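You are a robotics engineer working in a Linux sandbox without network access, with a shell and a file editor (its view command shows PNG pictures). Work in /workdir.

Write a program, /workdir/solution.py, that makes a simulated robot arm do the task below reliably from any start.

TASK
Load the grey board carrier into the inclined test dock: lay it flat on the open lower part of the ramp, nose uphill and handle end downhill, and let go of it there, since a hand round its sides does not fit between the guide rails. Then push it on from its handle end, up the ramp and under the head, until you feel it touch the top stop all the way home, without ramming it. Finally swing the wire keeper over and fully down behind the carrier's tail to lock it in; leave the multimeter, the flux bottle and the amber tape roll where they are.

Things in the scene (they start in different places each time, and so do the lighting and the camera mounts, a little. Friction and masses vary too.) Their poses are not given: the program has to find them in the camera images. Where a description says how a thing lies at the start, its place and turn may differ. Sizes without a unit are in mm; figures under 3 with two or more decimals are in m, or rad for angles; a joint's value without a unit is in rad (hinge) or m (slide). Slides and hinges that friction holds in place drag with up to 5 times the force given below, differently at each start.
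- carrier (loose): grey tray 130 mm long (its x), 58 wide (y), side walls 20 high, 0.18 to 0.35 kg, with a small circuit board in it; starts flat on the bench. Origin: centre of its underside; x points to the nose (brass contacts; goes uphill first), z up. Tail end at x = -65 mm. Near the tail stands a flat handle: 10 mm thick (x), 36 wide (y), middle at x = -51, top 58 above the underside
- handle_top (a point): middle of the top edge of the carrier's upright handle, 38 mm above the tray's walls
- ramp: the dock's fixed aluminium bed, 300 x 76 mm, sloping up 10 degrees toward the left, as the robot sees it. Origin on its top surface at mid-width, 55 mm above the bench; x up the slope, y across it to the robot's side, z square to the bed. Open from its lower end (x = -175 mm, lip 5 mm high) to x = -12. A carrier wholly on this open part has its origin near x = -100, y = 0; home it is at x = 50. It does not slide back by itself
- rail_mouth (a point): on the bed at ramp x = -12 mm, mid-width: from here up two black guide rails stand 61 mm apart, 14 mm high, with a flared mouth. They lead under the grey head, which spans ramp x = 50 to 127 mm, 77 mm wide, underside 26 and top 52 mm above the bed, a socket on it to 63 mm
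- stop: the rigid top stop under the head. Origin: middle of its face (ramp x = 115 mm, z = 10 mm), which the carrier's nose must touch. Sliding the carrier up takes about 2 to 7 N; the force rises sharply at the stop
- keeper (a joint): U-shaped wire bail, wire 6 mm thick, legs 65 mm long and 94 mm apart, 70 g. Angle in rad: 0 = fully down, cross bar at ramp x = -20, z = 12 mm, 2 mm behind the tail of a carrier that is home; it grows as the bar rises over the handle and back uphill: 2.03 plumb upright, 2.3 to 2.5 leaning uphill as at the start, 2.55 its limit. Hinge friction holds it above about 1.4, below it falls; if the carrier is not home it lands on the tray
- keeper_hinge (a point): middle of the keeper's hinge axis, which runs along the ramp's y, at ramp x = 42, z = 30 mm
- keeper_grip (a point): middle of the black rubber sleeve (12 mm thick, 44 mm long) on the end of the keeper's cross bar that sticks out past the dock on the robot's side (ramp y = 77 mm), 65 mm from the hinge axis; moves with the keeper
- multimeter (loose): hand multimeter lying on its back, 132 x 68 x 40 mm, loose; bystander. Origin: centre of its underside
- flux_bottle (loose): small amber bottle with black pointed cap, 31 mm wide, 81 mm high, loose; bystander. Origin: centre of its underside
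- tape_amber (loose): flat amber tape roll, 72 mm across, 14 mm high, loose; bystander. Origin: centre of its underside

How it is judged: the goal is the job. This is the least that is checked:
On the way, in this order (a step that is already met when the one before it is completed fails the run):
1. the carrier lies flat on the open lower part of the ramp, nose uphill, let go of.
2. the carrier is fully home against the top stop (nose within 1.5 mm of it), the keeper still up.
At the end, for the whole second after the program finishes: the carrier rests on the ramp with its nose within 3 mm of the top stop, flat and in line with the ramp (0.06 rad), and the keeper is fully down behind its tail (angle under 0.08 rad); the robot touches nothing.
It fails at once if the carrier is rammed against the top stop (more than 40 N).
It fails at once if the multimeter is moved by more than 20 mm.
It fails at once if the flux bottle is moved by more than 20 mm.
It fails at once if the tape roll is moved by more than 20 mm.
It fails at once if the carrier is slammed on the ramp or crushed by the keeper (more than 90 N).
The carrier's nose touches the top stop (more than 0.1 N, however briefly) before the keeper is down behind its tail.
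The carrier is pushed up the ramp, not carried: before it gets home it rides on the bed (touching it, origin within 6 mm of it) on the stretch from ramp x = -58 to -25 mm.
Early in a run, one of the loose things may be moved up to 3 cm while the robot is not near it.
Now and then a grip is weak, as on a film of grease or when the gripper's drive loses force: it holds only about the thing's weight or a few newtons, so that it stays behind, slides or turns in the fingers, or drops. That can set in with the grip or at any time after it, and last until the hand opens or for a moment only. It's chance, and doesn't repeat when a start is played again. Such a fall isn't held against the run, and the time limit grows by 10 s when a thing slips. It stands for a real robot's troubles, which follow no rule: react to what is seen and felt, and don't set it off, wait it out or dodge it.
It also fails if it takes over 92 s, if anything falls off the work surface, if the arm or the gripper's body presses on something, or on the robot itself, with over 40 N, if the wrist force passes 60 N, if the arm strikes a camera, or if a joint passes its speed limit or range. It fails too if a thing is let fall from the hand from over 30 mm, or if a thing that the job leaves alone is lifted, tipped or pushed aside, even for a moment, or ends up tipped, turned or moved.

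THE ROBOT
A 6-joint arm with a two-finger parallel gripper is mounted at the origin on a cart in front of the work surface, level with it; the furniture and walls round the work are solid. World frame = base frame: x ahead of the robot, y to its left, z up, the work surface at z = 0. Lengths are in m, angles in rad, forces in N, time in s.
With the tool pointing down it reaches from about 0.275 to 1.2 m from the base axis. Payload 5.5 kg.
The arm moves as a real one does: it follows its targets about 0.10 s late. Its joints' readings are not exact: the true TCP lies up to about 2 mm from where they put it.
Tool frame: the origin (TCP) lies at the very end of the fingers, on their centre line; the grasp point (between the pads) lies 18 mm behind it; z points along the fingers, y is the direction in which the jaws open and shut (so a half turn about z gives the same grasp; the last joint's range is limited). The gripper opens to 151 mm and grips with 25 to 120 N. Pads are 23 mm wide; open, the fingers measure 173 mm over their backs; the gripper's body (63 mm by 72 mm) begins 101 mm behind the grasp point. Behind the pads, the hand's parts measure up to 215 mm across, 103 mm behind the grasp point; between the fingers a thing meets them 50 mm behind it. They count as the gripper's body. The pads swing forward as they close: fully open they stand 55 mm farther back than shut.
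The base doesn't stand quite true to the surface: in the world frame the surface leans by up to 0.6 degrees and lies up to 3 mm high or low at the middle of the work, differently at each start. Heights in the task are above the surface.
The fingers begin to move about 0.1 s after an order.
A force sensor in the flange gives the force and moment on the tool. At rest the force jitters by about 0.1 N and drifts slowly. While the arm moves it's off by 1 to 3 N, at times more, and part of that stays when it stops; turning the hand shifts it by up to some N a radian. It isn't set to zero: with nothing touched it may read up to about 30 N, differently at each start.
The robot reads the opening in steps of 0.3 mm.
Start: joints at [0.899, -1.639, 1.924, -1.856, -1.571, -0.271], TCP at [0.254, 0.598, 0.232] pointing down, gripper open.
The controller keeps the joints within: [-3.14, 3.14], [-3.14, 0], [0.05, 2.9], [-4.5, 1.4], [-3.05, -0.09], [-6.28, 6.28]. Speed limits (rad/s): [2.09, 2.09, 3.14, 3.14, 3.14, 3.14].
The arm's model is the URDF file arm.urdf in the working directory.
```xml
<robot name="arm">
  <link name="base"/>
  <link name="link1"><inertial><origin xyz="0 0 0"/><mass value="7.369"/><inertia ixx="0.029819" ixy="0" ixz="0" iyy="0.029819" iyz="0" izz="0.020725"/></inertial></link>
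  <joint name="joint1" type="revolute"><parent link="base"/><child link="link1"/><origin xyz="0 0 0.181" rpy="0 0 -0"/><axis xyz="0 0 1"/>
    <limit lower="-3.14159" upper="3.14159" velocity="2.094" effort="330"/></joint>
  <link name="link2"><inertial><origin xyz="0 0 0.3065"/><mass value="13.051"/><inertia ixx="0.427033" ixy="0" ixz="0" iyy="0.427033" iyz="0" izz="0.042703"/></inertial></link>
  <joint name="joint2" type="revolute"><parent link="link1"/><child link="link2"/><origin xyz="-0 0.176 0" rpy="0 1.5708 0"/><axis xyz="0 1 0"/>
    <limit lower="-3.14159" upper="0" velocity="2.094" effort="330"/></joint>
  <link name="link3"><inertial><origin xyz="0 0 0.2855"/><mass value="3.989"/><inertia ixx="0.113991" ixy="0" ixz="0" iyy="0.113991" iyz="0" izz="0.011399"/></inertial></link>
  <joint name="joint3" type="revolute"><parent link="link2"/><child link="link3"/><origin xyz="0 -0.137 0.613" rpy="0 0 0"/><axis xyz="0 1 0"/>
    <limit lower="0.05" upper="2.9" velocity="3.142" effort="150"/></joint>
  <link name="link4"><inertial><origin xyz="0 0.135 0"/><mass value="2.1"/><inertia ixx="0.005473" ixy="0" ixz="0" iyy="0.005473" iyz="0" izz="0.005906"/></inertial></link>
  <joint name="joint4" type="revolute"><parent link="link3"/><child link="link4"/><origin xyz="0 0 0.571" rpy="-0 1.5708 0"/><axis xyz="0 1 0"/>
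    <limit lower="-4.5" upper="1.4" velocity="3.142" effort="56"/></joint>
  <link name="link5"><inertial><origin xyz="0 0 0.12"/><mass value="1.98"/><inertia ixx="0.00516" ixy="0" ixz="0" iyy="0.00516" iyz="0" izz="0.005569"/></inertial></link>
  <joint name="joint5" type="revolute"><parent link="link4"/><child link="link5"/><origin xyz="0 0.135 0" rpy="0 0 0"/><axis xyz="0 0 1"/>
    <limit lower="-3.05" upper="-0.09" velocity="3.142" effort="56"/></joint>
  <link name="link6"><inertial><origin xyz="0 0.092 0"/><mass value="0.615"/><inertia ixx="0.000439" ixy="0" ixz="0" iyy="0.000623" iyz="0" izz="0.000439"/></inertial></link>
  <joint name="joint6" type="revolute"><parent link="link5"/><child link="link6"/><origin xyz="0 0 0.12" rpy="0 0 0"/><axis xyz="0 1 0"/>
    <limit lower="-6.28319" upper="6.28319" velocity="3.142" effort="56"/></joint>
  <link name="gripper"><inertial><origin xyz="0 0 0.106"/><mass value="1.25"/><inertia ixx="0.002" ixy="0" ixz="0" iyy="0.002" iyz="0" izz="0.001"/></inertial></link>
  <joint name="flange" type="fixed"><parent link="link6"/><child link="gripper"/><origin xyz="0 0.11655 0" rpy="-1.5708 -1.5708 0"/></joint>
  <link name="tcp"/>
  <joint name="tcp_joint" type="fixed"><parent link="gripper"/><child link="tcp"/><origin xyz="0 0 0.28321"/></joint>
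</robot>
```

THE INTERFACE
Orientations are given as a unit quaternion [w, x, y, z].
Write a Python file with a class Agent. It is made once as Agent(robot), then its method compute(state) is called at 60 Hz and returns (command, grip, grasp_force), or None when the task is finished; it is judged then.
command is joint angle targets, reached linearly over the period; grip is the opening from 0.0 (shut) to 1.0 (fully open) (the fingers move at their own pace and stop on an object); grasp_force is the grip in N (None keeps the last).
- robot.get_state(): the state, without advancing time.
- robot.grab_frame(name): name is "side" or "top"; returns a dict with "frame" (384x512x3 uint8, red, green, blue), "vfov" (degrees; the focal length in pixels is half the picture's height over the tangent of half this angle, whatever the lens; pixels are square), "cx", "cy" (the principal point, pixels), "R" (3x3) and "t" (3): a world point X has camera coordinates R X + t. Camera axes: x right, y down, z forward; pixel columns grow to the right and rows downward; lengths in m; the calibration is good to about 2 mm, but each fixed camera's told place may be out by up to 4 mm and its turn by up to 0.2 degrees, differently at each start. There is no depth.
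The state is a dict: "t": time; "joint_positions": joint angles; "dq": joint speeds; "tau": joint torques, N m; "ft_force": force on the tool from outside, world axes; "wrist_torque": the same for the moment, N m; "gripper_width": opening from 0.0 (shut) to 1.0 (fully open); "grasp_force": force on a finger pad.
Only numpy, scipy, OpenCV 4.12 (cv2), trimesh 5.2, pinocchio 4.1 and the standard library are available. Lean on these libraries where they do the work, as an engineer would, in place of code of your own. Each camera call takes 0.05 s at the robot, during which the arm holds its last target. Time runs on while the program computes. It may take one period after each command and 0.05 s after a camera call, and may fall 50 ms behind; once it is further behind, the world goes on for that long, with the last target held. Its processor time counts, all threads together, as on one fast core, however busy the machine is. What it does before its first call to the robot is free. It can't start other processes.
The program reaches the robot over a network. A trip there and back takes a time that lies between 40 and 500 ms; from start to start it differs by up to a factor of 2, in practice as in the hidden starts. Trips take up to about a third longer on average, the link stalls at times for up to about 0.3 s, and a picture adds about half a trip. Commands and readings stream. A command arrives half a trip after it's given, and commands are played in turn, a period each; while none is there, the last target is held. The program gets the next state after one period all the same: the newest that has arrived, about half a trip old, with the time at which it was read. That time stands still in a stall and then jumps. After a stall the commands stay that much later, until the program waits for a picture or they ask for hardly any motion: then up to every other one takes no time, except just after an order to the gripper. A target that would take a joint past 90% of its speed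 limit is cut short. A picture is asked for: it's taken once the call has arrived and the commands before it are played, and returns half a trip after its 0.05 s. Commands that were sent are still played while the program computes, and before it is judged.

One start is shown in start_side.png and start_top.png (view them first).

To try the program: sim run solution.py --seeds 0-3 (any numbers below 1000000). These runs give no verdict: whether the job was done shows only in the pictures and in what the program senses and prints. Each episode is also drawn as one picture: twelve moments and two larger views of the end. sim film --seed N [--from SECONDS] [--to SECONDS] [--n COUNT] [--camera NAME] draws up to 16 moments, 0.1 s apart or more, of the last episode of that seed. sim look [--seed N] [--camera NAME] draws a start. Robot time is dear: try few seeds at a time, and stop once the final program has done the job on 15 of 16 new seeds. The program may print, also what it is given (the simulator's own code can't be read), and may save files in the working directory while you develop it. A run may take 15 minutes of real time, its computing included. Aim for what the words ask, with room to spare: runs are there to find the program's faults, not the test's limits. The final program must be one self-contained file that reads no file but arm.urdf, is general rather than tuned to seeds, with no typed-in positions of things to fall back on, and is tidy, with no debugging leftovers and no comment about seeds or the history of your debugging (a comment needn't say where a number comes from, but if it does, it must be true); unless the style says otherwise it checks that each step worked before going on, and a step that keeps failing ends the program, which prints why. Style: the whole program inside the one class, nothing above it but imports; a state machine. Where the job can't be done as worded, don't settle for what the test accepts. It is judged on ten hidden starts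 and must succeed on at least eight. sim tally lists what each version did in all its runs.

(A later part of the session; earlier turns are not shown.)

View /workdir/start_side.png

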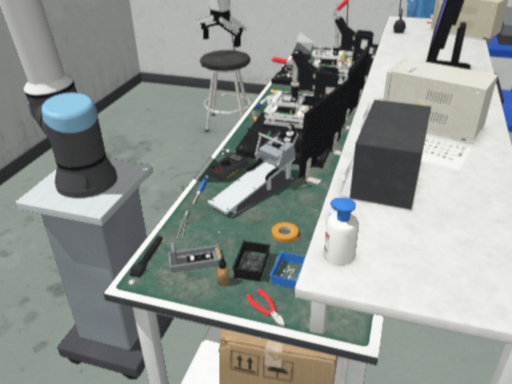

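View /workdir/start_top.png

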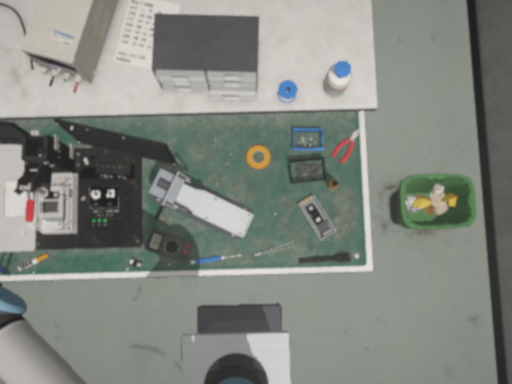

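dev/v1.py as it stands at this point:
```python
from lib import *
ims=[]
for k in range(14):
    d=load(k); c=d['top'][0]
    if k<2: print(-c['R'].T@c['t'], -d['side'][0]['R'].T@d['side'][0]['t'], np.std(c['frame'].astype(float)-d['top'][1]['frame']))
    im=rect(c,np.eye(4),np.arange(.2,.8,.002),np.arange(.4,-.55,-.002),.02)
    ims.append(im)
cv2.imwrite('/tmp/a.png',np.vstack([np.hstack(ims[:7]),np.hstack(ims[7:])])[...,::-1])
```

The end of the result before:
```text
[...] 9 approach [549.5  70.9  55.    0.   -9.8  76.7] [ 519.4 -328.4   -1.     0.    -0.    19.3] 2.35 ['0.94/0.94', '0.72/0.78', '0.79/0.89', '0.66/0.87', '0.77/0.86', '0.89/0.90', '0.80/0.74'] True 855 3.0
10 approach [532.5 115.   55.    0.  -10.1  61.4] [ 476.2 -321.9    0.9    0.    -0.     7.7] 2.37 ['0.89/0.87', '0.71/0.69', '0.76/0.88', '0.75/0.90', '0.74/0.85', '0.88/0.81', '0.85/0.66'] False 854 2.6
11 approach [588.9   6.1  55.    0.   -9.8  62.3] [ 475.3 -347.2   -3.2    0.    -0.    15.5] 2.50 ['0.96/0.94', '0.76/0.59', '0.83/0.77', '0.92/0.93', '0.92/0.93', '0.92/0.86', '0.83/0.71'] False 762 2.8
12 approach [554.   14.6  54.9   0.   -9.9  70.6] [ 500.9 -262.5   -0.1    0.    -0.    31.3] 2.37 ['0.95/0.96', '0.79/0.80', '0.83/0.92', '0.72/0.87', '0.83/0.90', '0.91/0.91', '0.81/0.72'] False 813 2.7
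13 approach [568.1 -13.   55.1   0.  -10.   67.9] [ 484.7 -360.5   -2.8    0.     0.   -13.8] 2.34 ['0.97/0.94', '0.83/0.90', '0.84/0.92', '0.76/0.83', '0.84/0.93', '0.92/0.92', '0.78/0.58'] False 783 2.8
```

```bash
cd /workdir; cat > dev/wrap.py <<'E'

import pickle, os, time
_B=Agent
U=np.r_[[1e3]*3,[57.3]*3]
np.set_printoptions(precision=1,suppress=True,linewidth=200)
class Agent(_B):
    def __init__(s,robot):
        _B.__init__(s,robot); s.k=len([f for f in os.listdir('/workdir/logs')]); s.f=open(f'/workdir/logs/{s.k}.pkl','wb',buffering=0); s.prev=None; s.lm=[]; print('log',s.k)
    def photograph(s,n):
        v=_B.photograph(s,n)
        s.f.write(pickle.dumps(('pic',n,s.state.__name__,{k:x for k,x in v.items() if k!='smooth'},s.reading,s.offset.copy(),s.ramp,s.carrier,s.joints))); return v
    def match(s,*a):
        r=_B.match(s,*a); s.lm.append(r); return r
    def fit(s,*a,**k):
        s.lf=_B.fit(s,*a,**k); return s.lf
    def look_at_carrier(s,g,ax,*a):
        r=yield from _B.look_at_carrier(s,g,ax,*a)
        print('     look m%.2f'%s.lm[-1],'d',s.coordinates(np.linalg.inv(g)@s.lf)*U,'ramp',s.on_ramp(s.lf)*U); return r
    def locate_keeper(s,*a):
        r=_B.locate_keeper(s,*a); print('     keeper %.3f m%.2f'%(s.keeper_angle,s.lm[-1])); return r
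    def locate_carrier(s,*a):
        s.lm=[]; r=_B.locate_carrier(s,*a); print('     carrier',r,np.array(s.lm)*100,r and s.coordinates(s.carrier)*U,r and s.on_ramp(s.carrier)*U); return r
    def feel(s,*a,**k):
        s.pk=0; t=s.reading['t']; r=yield from _B.feel(s,*a,**k); print('     feel',r,'%.1fs'%(s.reading['t']-t),s.on_ramp(s.target())[:3]*1e3); return r
    def compute(s,st):
        r=_B.compute(s,st); n=s.state.__name__ if s.state else 'end'
        if n!=s.prev: print('%.1f'%st['t'],n,'off',s.offset*1e3,'w%.1f'%(s.width()*1e3)); s.prev=n
        s.f.write(pickle.dumps(('st',n,st,s.target(),s.sensed(),s.opening,s.ramp)))
        return r
E
mkdir -p logs; cat > dev/run.sh <<'E'
cd /workdir; cat solution.py dev/wrap.py $2 > dev/dbg.py; sim run dev/dbg.py --seeds $1
E
time sh dev/run.sh 0
```

```text
seed 0: stopped at 92.01 s: out of time (92.01 s, 3.33 s of it while the program computed)
  peaks (forces smoothed over 0.04 s; joint_speed as a share of its limit): {'wrist_N': 13.45, 'joint_speed': 0.69}
  printed:
    log 0
    0.0 survey off [0. 0. 0.] w151.1
         keeper 2.353 m0.81
         carrier True [93.5 64.9] [ 488.5 -361.4   -4.4    0.     0.    -2.3] [-430.8   16.9   16.5  -10.1    0.9  -85.2]
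    0.0 approach off [0. 0. 0.] w151.1
         look m-0.02 d [-5.5 -6.3  0.   0.   0.  -3.6] ramp [-437.4   21.8   17.7  -10.1    0.2  -88.7]
    6.5 s, 'approach': the carrier has moved; going to 'park'.
    6.5 park off [0. 0. 0.] w86.0
    9.6 survey off [0. 0. 0.] w86.0
         carrier True [88.8 55. ] [ 491.3 -379.    -4.6    0.     0.    -2.5] [-447.7   11.8   19.3  -10.1    0.8  -85.4]
    9.9 approach off [0. 0. 0.] w86.0
         look m0.72 d [ 0.4  0.8  0.   0.   0.  -1.3] ramp [-446.9   11.5   19.1  -10.1    0.6  -86.7]
    14.3 grasp off [0. 0. 0.] w86.0
         feel True 1.7s [-449.3   14.8   11.8]
         look m0.87 d [ 1.   0.3  0.   0.   0.  -0.9] ramp [-447.4   10.8   19.2  -10.1    0.7  -86.3]
    19.6 carry off [-0.  -0.3  4.9] w56.5
    23.0 lay off [-0.  -0.3  4.9] w56.5
         look m0.75 d [ 1.2 -2.   0.   0.  -1.6 -0.9] ramp [-94.8  -2.   16.    0.   -1.6  -0.9]
         feel True 5.2s [-100.    -0.    -2.7]
         look m0.74 d [-1.5 -2.5 -0.   0.   0.   0.2] ramp [-97.5  -2.5  -0.    0.    0.    0.2]
    30.3 check_laid off [-2.3  0.1  3.7] w74.0
         look m0.78 d [-2.   0.2  0.   0.   0.   1. ] ramp [-98.    0.2   0.    0.    0.    1. ]
    31.4 push off [-2.3  0.1  3.7] w74.0
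         feel False 20.5s [-28.2   0.2   7.9]
    54.5 check_home off [-2.3  0.1  3.7] w36.1
         look m0.89 d [-0.2 -1.7  0.   0.   0.   0. ] ramp [48.1 -1.7  0.   0.   0.   0. ]
    54.8 s, 'check_home': the carrier is not home; going to 'push'.
    54.8 push off [-2.3  0.1  3.7] w36.1
         feel True 3.7s [-29.   -1.7   7.9]
    60.7 check_home off [-2.3  0.1  3.7] w36.1
         look m0.89 d [-1.8 -1.6 -0.   0.   0.   0. ] ramp [48.2 -1.6 -0.   0.   0.   0. ]
    61.0 swing off [-2.6 -2.3  3.2] w36.1
    69.0 check_keeper off [-2.6 -2.3  3.2] w46.0
         keeper 0.540 m0.97
    70.3 press off [-2.6 -2.3  3.2] w46.0
         feel False 20.3s [-22.4  81.   17.9]
seed 0 drawn, picture: /workdir/pics/film_16_0.png
1 run

real	2m43.578s
user	0m0.025s
sys	0m0.023s
```

View /workdir/pics/film_16_0.png

```bash
cd /workdir; cat > dev/logs.py <<'E'
import pickle,numpy as np,cv2,sys
np.set_printoptions(precision=1,suppress=True,linewidth=200)
def read(k):
    f=open(f'/workdir/logs/{k}.pkl','rb'); L=[]
    while 1:
        try: L.append(pickle.load(f))
        except Exception: break
    return [x for x in L if x[0]=='st'],[x for x in L if x[0]=='pic']
def plot(k,t0,t1,path='/tmp/a.png'):
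    S,_=read(k); S=[s for s in S if t0<=s[2]['t']<=t1 and s[6] is not None]; t=np.array([s[2]['t'] for s in S]); R=S[0][6]; Ri=np.linalg.inv(R)
    F=np.array([s[2]['ft_force'] for s in S])@R[:3,:3]; F-=F[0]
    tg=np.array([(Ri@s[3])[:3,3] for s in S])*1e3; se=np.array([(Ri@s[4])[:3,3] for s in S])*1e3
    W=np.array([[s[5]*1e3,s[2]['gripper_width']*151,s[2]['grasp_force']] for s in S])
    im=np.full((1000,1800,3),255,np.uint8)
    for i,(n,Y) in enumerate((('F ramp',F),('sensed',se),('lead',(tg-se).clip(-2,2)),('grip',W))):
        lo,hi=Y.min(),Y.max()+1e-3; X=60+(t-t[0])/(t[-1]-t[0])*1720
        for v in np.linspace(lo,hi,6): y=int(i*250+235-(v-lo)/(hi-lo)*220); cv2.line(im,(60,y),(1800,y),(220,)*3); cv2.putText(im,'%.1f'%v,(0,y),0,.45,0)
        for j in range(3): cv2.polylines(im,[np.c_[X,i*250+235-(Y[:,j]-lo)/(hi-lo)*220].astype(np.int32)],False,[(0,0,255),(0,160,0),(255,0,0)][j],1,cv2.LINE_AA)
        cv2.putText(im,n,(70,i*250+28),0,.6,0)
    for v in range(int(t[0])+1,int(t[-1])+1): x=int(60+(v-t[0])/(t[-1]-t[0])*1720); cv2.putText(im,str(v),(x,997),0,.4,0); cv2.line(im,(x,0),(x,985),(235,)*3)
    cv2.imwrite(path,im)
if __name__=='__main__': plot(int(sys.argv[1]),float(sys.argv[2]),float(sys.argv[3]),*sys.argv[4:])
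E
python dev/logs.py 0 14 40 /tmp/a.png;python dev/logs.py 0 54 78 /tmp/b.png
```

View /tmp/a.png

View /tmp/b.png

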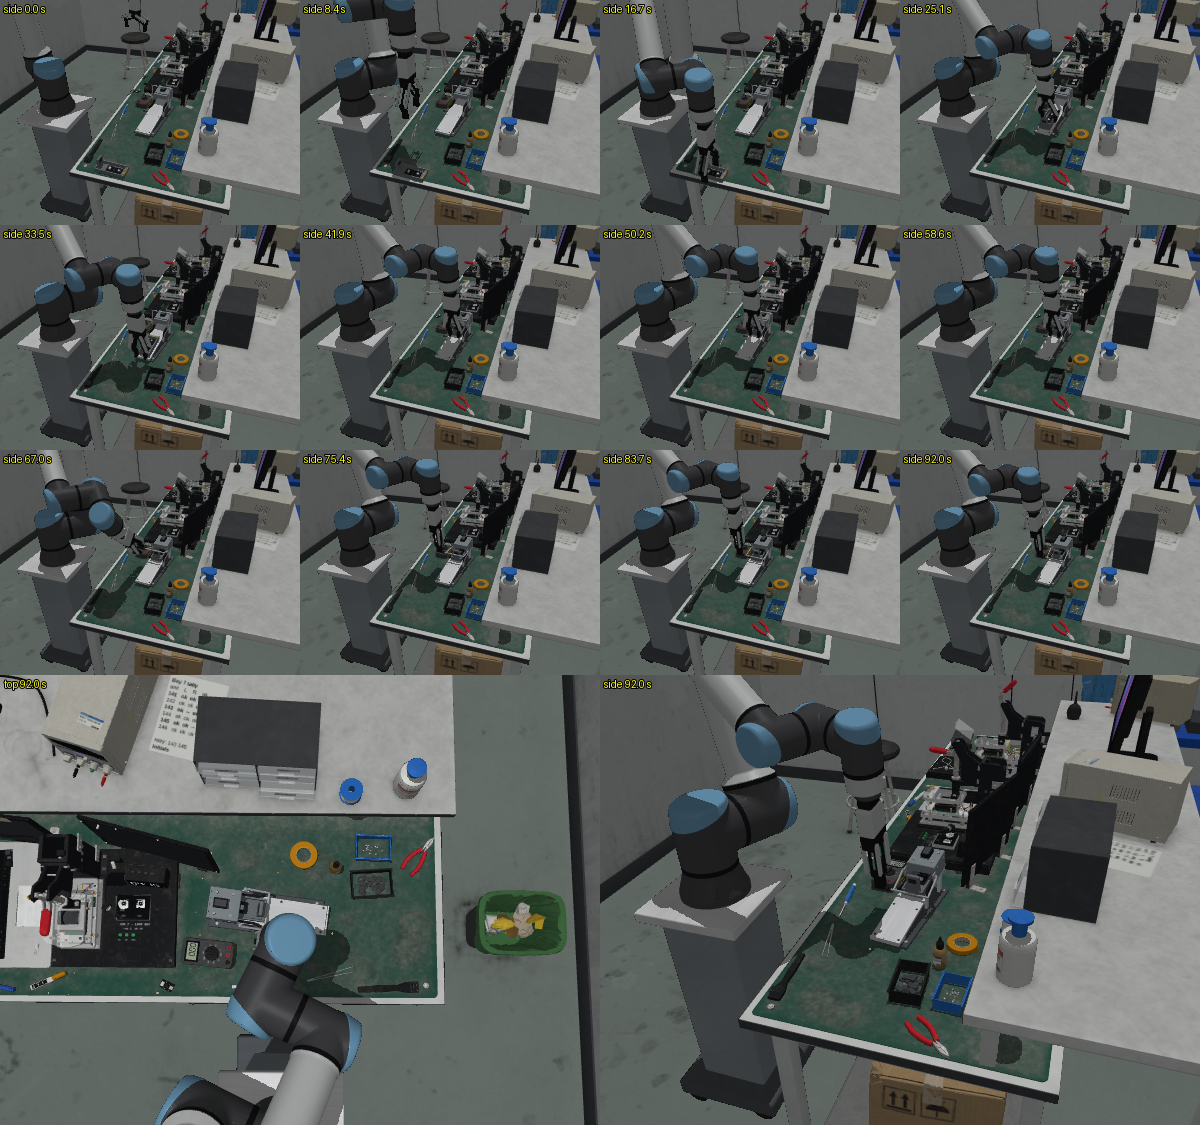

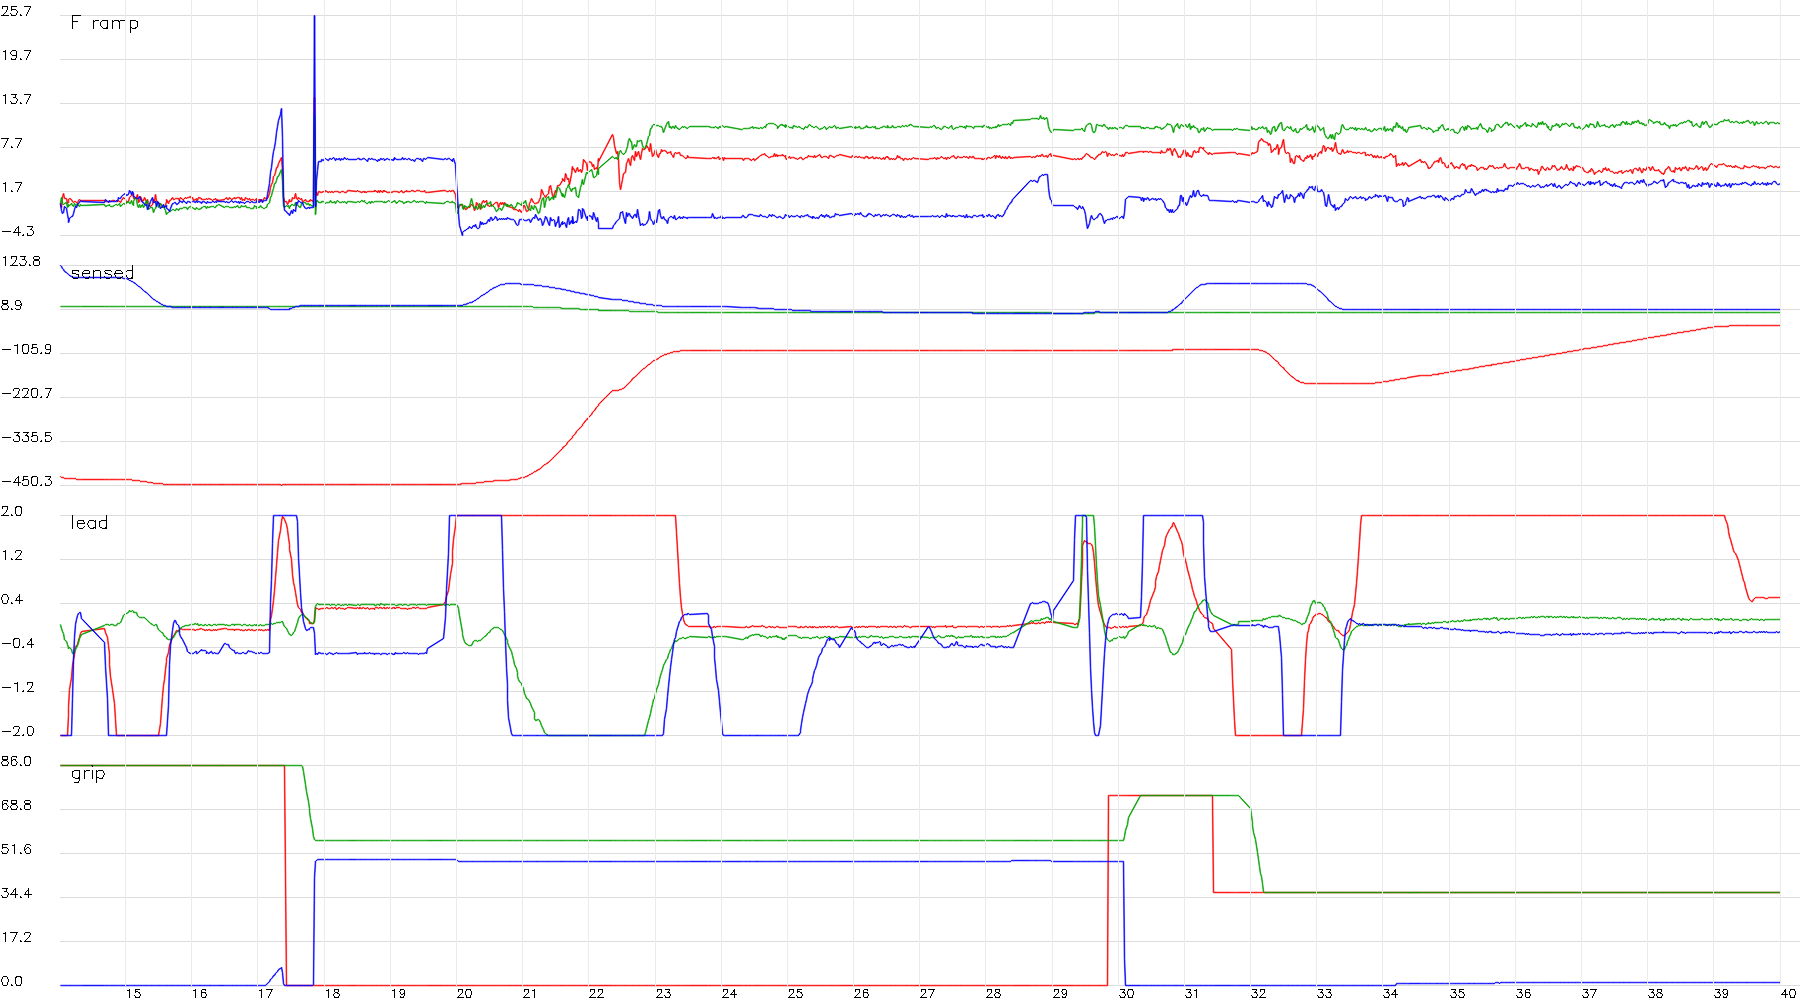

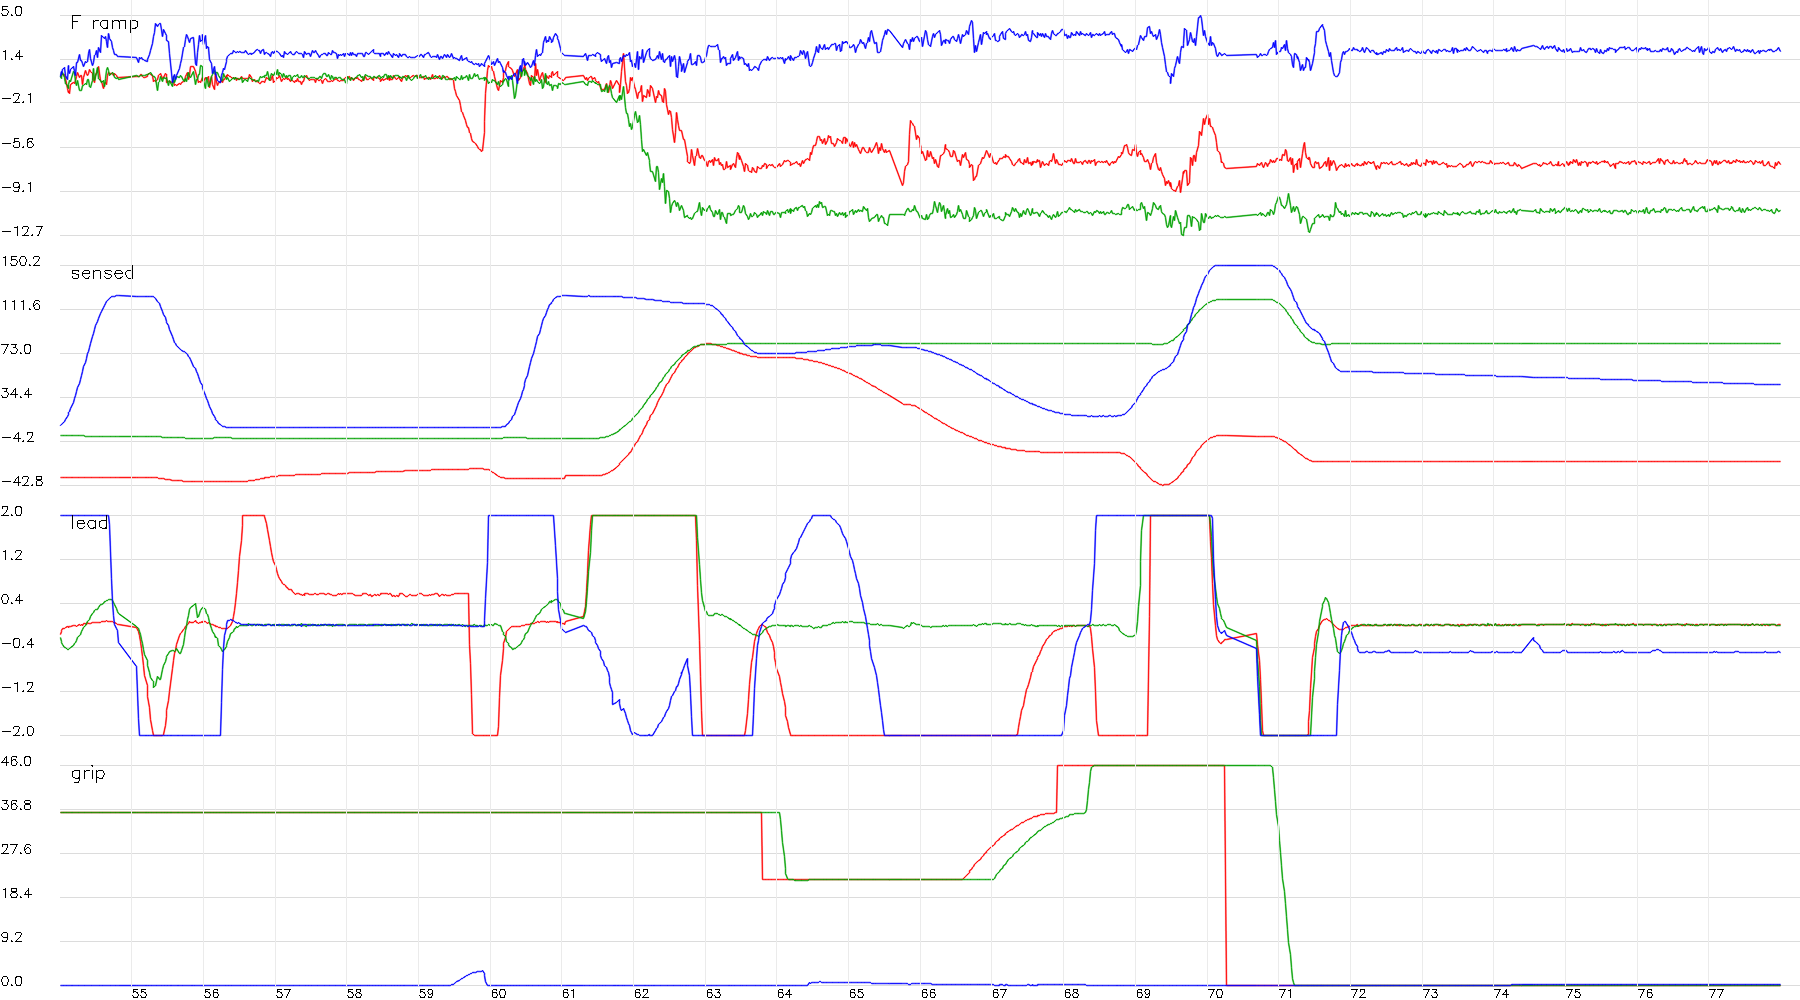

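```bash
cd /workdir/dev; python - <<'E'
from logs import *
S,P=read(0)
def tab(t0,t1,n):
    s0=None
    for s in [s for s in S if t0<=s[2]['t']<=t1][::n]:
        R=s[6];Ri=np.linalg.inv(R);F=s[2]['ft_force']@R[:3,:3]
        if s0 is None: s0=F
        print('%.2f'%s[2]['t'],F-s0,np.array2string((Ri@s[3])[:3,3]*1e3,precision=2),np.array2string((Ri@s[4])[:3,3]*1e3,precision=2),'%.1f'%s[2]['grasp_force'])
    print()
tab(28,29.1,5);tab(33.6,46,30);tab(59.3,60,4);tab(86,92,25)
ims=[cv2.resize(p[3]['image'][110:330,120:330],None,fx=2.4,fy=2.4,interpolation=cv2.INTER_CUBIC) for p in P if p[1]=='side'][3:]
print([p[2] for p in P if p[1]=='side'][3:])
cv2.imwrite('/tmp/a.png',np.vstack([np.hstack(ims[:4]),np.hstack(ims[4:8])])[...,::-1])
E
```

View /tmp/a.png

```text
28.01 [0. 0. 0.] [-100.01   -0.02   -2.37] [-99.98   0.2   -2.02] 48.3
28.08 [ 0.3 -0.3 -0. ] [-100.01   -0.02   -2.58] [-99.97   0.2   -2.18] 48.3
28.17 [ 0.5 -0.2  0.1] [-100.01   -0.02   -2.77] [-99.98   0.2   -2.37] 48.3
28.26 [ 0.3  0.3 -0.1] [-100.01   -0.02   -2.98] [-99.98   0.19  -2.59] 48.3
28.34 [0.3 0.4 1.4] [-100.01   -0.02   -3.17] [-99.99   0.17  -2.78] 48.4
28.42 [0.3 0.8 2.4] [-100.01   -0.02   -3.28] [-100.      0.11   -2.88] 48.5
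28.42 [0.3 0.8 2.4] [-100.01   -0.02   -3.28] [-100.      0.11   -2.88] 48.5
28.42 [0.3 0.8 2.4] [-100.01   -0.02   -3.28] [-100.      0.11   -2.88] 48.5
28.68 [0.4 1.  4.9] [-100.01   -0.02   -2.7 ] [-100.04   -0.08   -3.1 ] 48.8
28.74 [0.2 1.1 4.8] [-100.01   -0.02   -2.7 ] [-100.05   -0.1    -3.1 ] 48.8
28.84 [0.6 1.1 5.5] [-100.01   -0.02   -2.7 ] [-100.05   -0.13   -3.11] 48.8
28.93 [0.3 1.  5.6] [-100.01   -0.02   -2.7 ] [-100.06   -0.16   -3.11] 48.8
29.01 [ 0.5 -0.7  1.6] [-100.01   -0.02   -2.7 ] [-100.07   -0.11   -2.81] 48.4

33.60 [0. 0. 0.] [-184.74    0.15    7.95] [-185.51    0.18    7.91] 0.0
34.08 [-0.2  0.   0.3] [-171.27    0.15    7.95] [-179.09    0.16    7.93] 0.0
34.60 [-1.1  0.3  0.2] [-156.55    0.15    7.95] [-164.67    0.13    7.99] 0.5
35.08 [-1.9 -0.3  0.2] [-141.61    0.15    7.95] [-153.5     0.08    8.02] 0.6
35.58 [-2.1 -0.3  1.1] [-126.88    0.15    7.95] [-138.61    0.03    8.08] 0.7
36.10 [-2.   0.5  2. ] [-112.25    0.15    7.95] [-123.41    0.03    8.1 ] 0.8
36.59 [-1.6  0.7  2. ] [-97.25   0.15   7.95] [-109.04    0.      8.12] 0.9
37.10 [-2.5  0.4  2.3] [-82.64   0.15   7.95] [-94.07   0.02   8.11] 0.9
37.60 [-2.2  1.1  1.3] [-67.64   0.15   7.95] [-79.17   0.03   8.1 ] 0.9
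38.09 [-2.   0.9  2.3] [-52.64   0.15   7.95] [-64.41   0.04   8.09] 0.9
38.60 [-2.2  1.3  1.6] [-38.47   0.15   7.95] [-49.54   0.05   8.08] 0.9
39.09 [-1.4  1.1  1.9] [-34.13   0.15   7.95] [-36.84   0.06   8.08] 0.9
39.60 [-1.6  1.   1.9] [-33.27   0.15   7.95] [-33.74   0.05   8.08] 0.9
40.09 [-1.7  1.1  1.8] [-32.63   0.15   7.95] [-33.13   0.05   8.08] 0.9
40.60 [-1.4  1.   1.9] [-31.98   0.15   7.95] [-32.48   0.05   8.08] 0.9
41.10 [-1.8  1.2  2.1] [-31.32   0.15   7.95] [-31.82   0.06   8.08] 0.9
41.59 [-1.8  1.1  1.9] [-30.7    0.15   7.95] [-31.2    0.05   8.09] 0.9
42.10 [-1.8  1.   1.8] [-30.02   0.15   7.95] [-30.52   0.06   8.07] 0.9
42.59 [-1.8  0.9  1.9] [-29.36   0.15   7.95] [-29.86   0.06   8.06] 0.9
43.10 [-2.2  0.8  2.1] [-28.71   0.15   7.95] [-29.21   0.04   8.09] 0.9
43.59 [-4.5  1.1  1.5] [-28.26   0.15   7.95] [-28.76   0.04   8.11] 2.3
44.10 [-5.7  1.   1.6] [-28.21   0.15   7.95] [-28.72   0.04   8.1 ] 2.8
44.60 [-5.9  1.1  1.4] [-28.2    0.15   7.95] [-28.71   0.04   8.11] 2.9
45.08 [-5.8  1.1  1.7] [-28.2    0.15   7.95] [-28.71   0.04   8.11] 2.9
45.56 [-6.   1.1  1.6] [-28.2    0.15   7.95] [-28.71   0.05   8.1 ] 2.9

59.30 [0. 0. 0.] [-28.85  -1.72   7.95] [-29.37  -1.71   7.94] 0.0
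59.36 [-0.1  0.2  0.4] [-28.68  -1.72   7.95] [-29.22  -1.72   7.96] 0.0
59.43 [-0.3  0.   0.1] [-28.52  -1.72   7.95] [-29.05  -1.71   7.94] 0.0
59.50 [-1.1  0.1  0.1] [-28.36  -1.72   7.95] [-28.93  -1.71   7.95] 0.4
59.57 [-2.  -0.1 -0.1] [-28.29  -1.72   7.95] [-28.87  -1.72   7.96] 1.0
59.63 [-3.2  0.1 -0. ] [-28.24  -1.72   7.95] [-28.81  -1.71   7.96] 1.6
59.69 [-4.2 -0.2 -0.2] [-28.2   -1.72   7.95] [-28.78  -1.71   7.97] 2.1
59.76 [-5.3 -0.  -0.4] [-30.71  -1.72   7.95] [-28.73  -1.72   7.97] 2.5
59.83 [-5.9  0.1 -0.4] [-34.4   -1.72   7.95] [-28.7   -1.7    7.97] 2.8
59.90 [-6.  -0.  -0.4] [-36.87  -1.72   7.95] [-28.72  -1.7    7.97] 2.9
59.96 [ 0.4 -0.2  0.1] [-36.98  -1.72   9.1 ] [-29.16  -1.71   7.97] 0.0

86.01 [0. 0. 0.] [-22.44  81.    29.17] [-22.45  81.    29.67] 0.0
86.44 [-0.1 -0.1 -0. ] [-22.44  81.    28.79] [-22.45  81.    29.05] 0.0
86.86 [ 0.   0.4 -0. ] [-22.44  81.    28.08] [-22.45  81.    28.54] 0.0
87.27 [ 0.2  0.1 -0.2] [-22.44  81.    27.23] [-22.45  80.99  27.73] 0.0
87.68 [ 0.  -0.1 -0.2] [-22.44  81.    26.38] [-22.44  81.    26.89] 0.0
88.11 [ 0.1  0.1 -0.2] [-22.44  81.    25.53] [-22.45  80.99  26.04] 0.0
88.53 [ 0.2  0.2 -0.1] [-22.44  81.    24.72] [-22.44  81.    25.18] 0.0
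88.94 [ 0.1  0.4 -0.1] [-22.44  81.    23.88] [-22.43  81.    24.35] 0.0
89.36 [ 0.2  0.1 -0.1] [-22.44  81.    23.08] [-22.43  80.99  23.54] 0.0
89.77 [ 0.1  0.2 -0.4] [-22.44  81.    22.24] [-22.44  81.    22.75] 0.0
90.19 [ 0.3  0.2 -0.2] [-22.44  81.    21.36] [-22.44  80.99  21.87] 0.1
90.61 [ 0.1  0.5 -0.3] [-22.44  81.    20.54] [-22.44  80.99  21.04] 0.1
91.03 [ 0.1  0.  -0.3] [-22.44  81.    19.66] [-22.44  80.99  20.17] 0.1
91.44 [ 0.2  0.2 -0.3] [-22.44  81.    18.86] [-22.44  80.98  19.37] 0.1
91.86 [-0.1 -0.  -0. ] [-22.44  81.    18.02] [-22.44  80.98  18.51] 0.1

['approach', 'grasp', 'lay', 'lay', 'check_laid', 'check_home', 'check_home', 'check_keeper']
```

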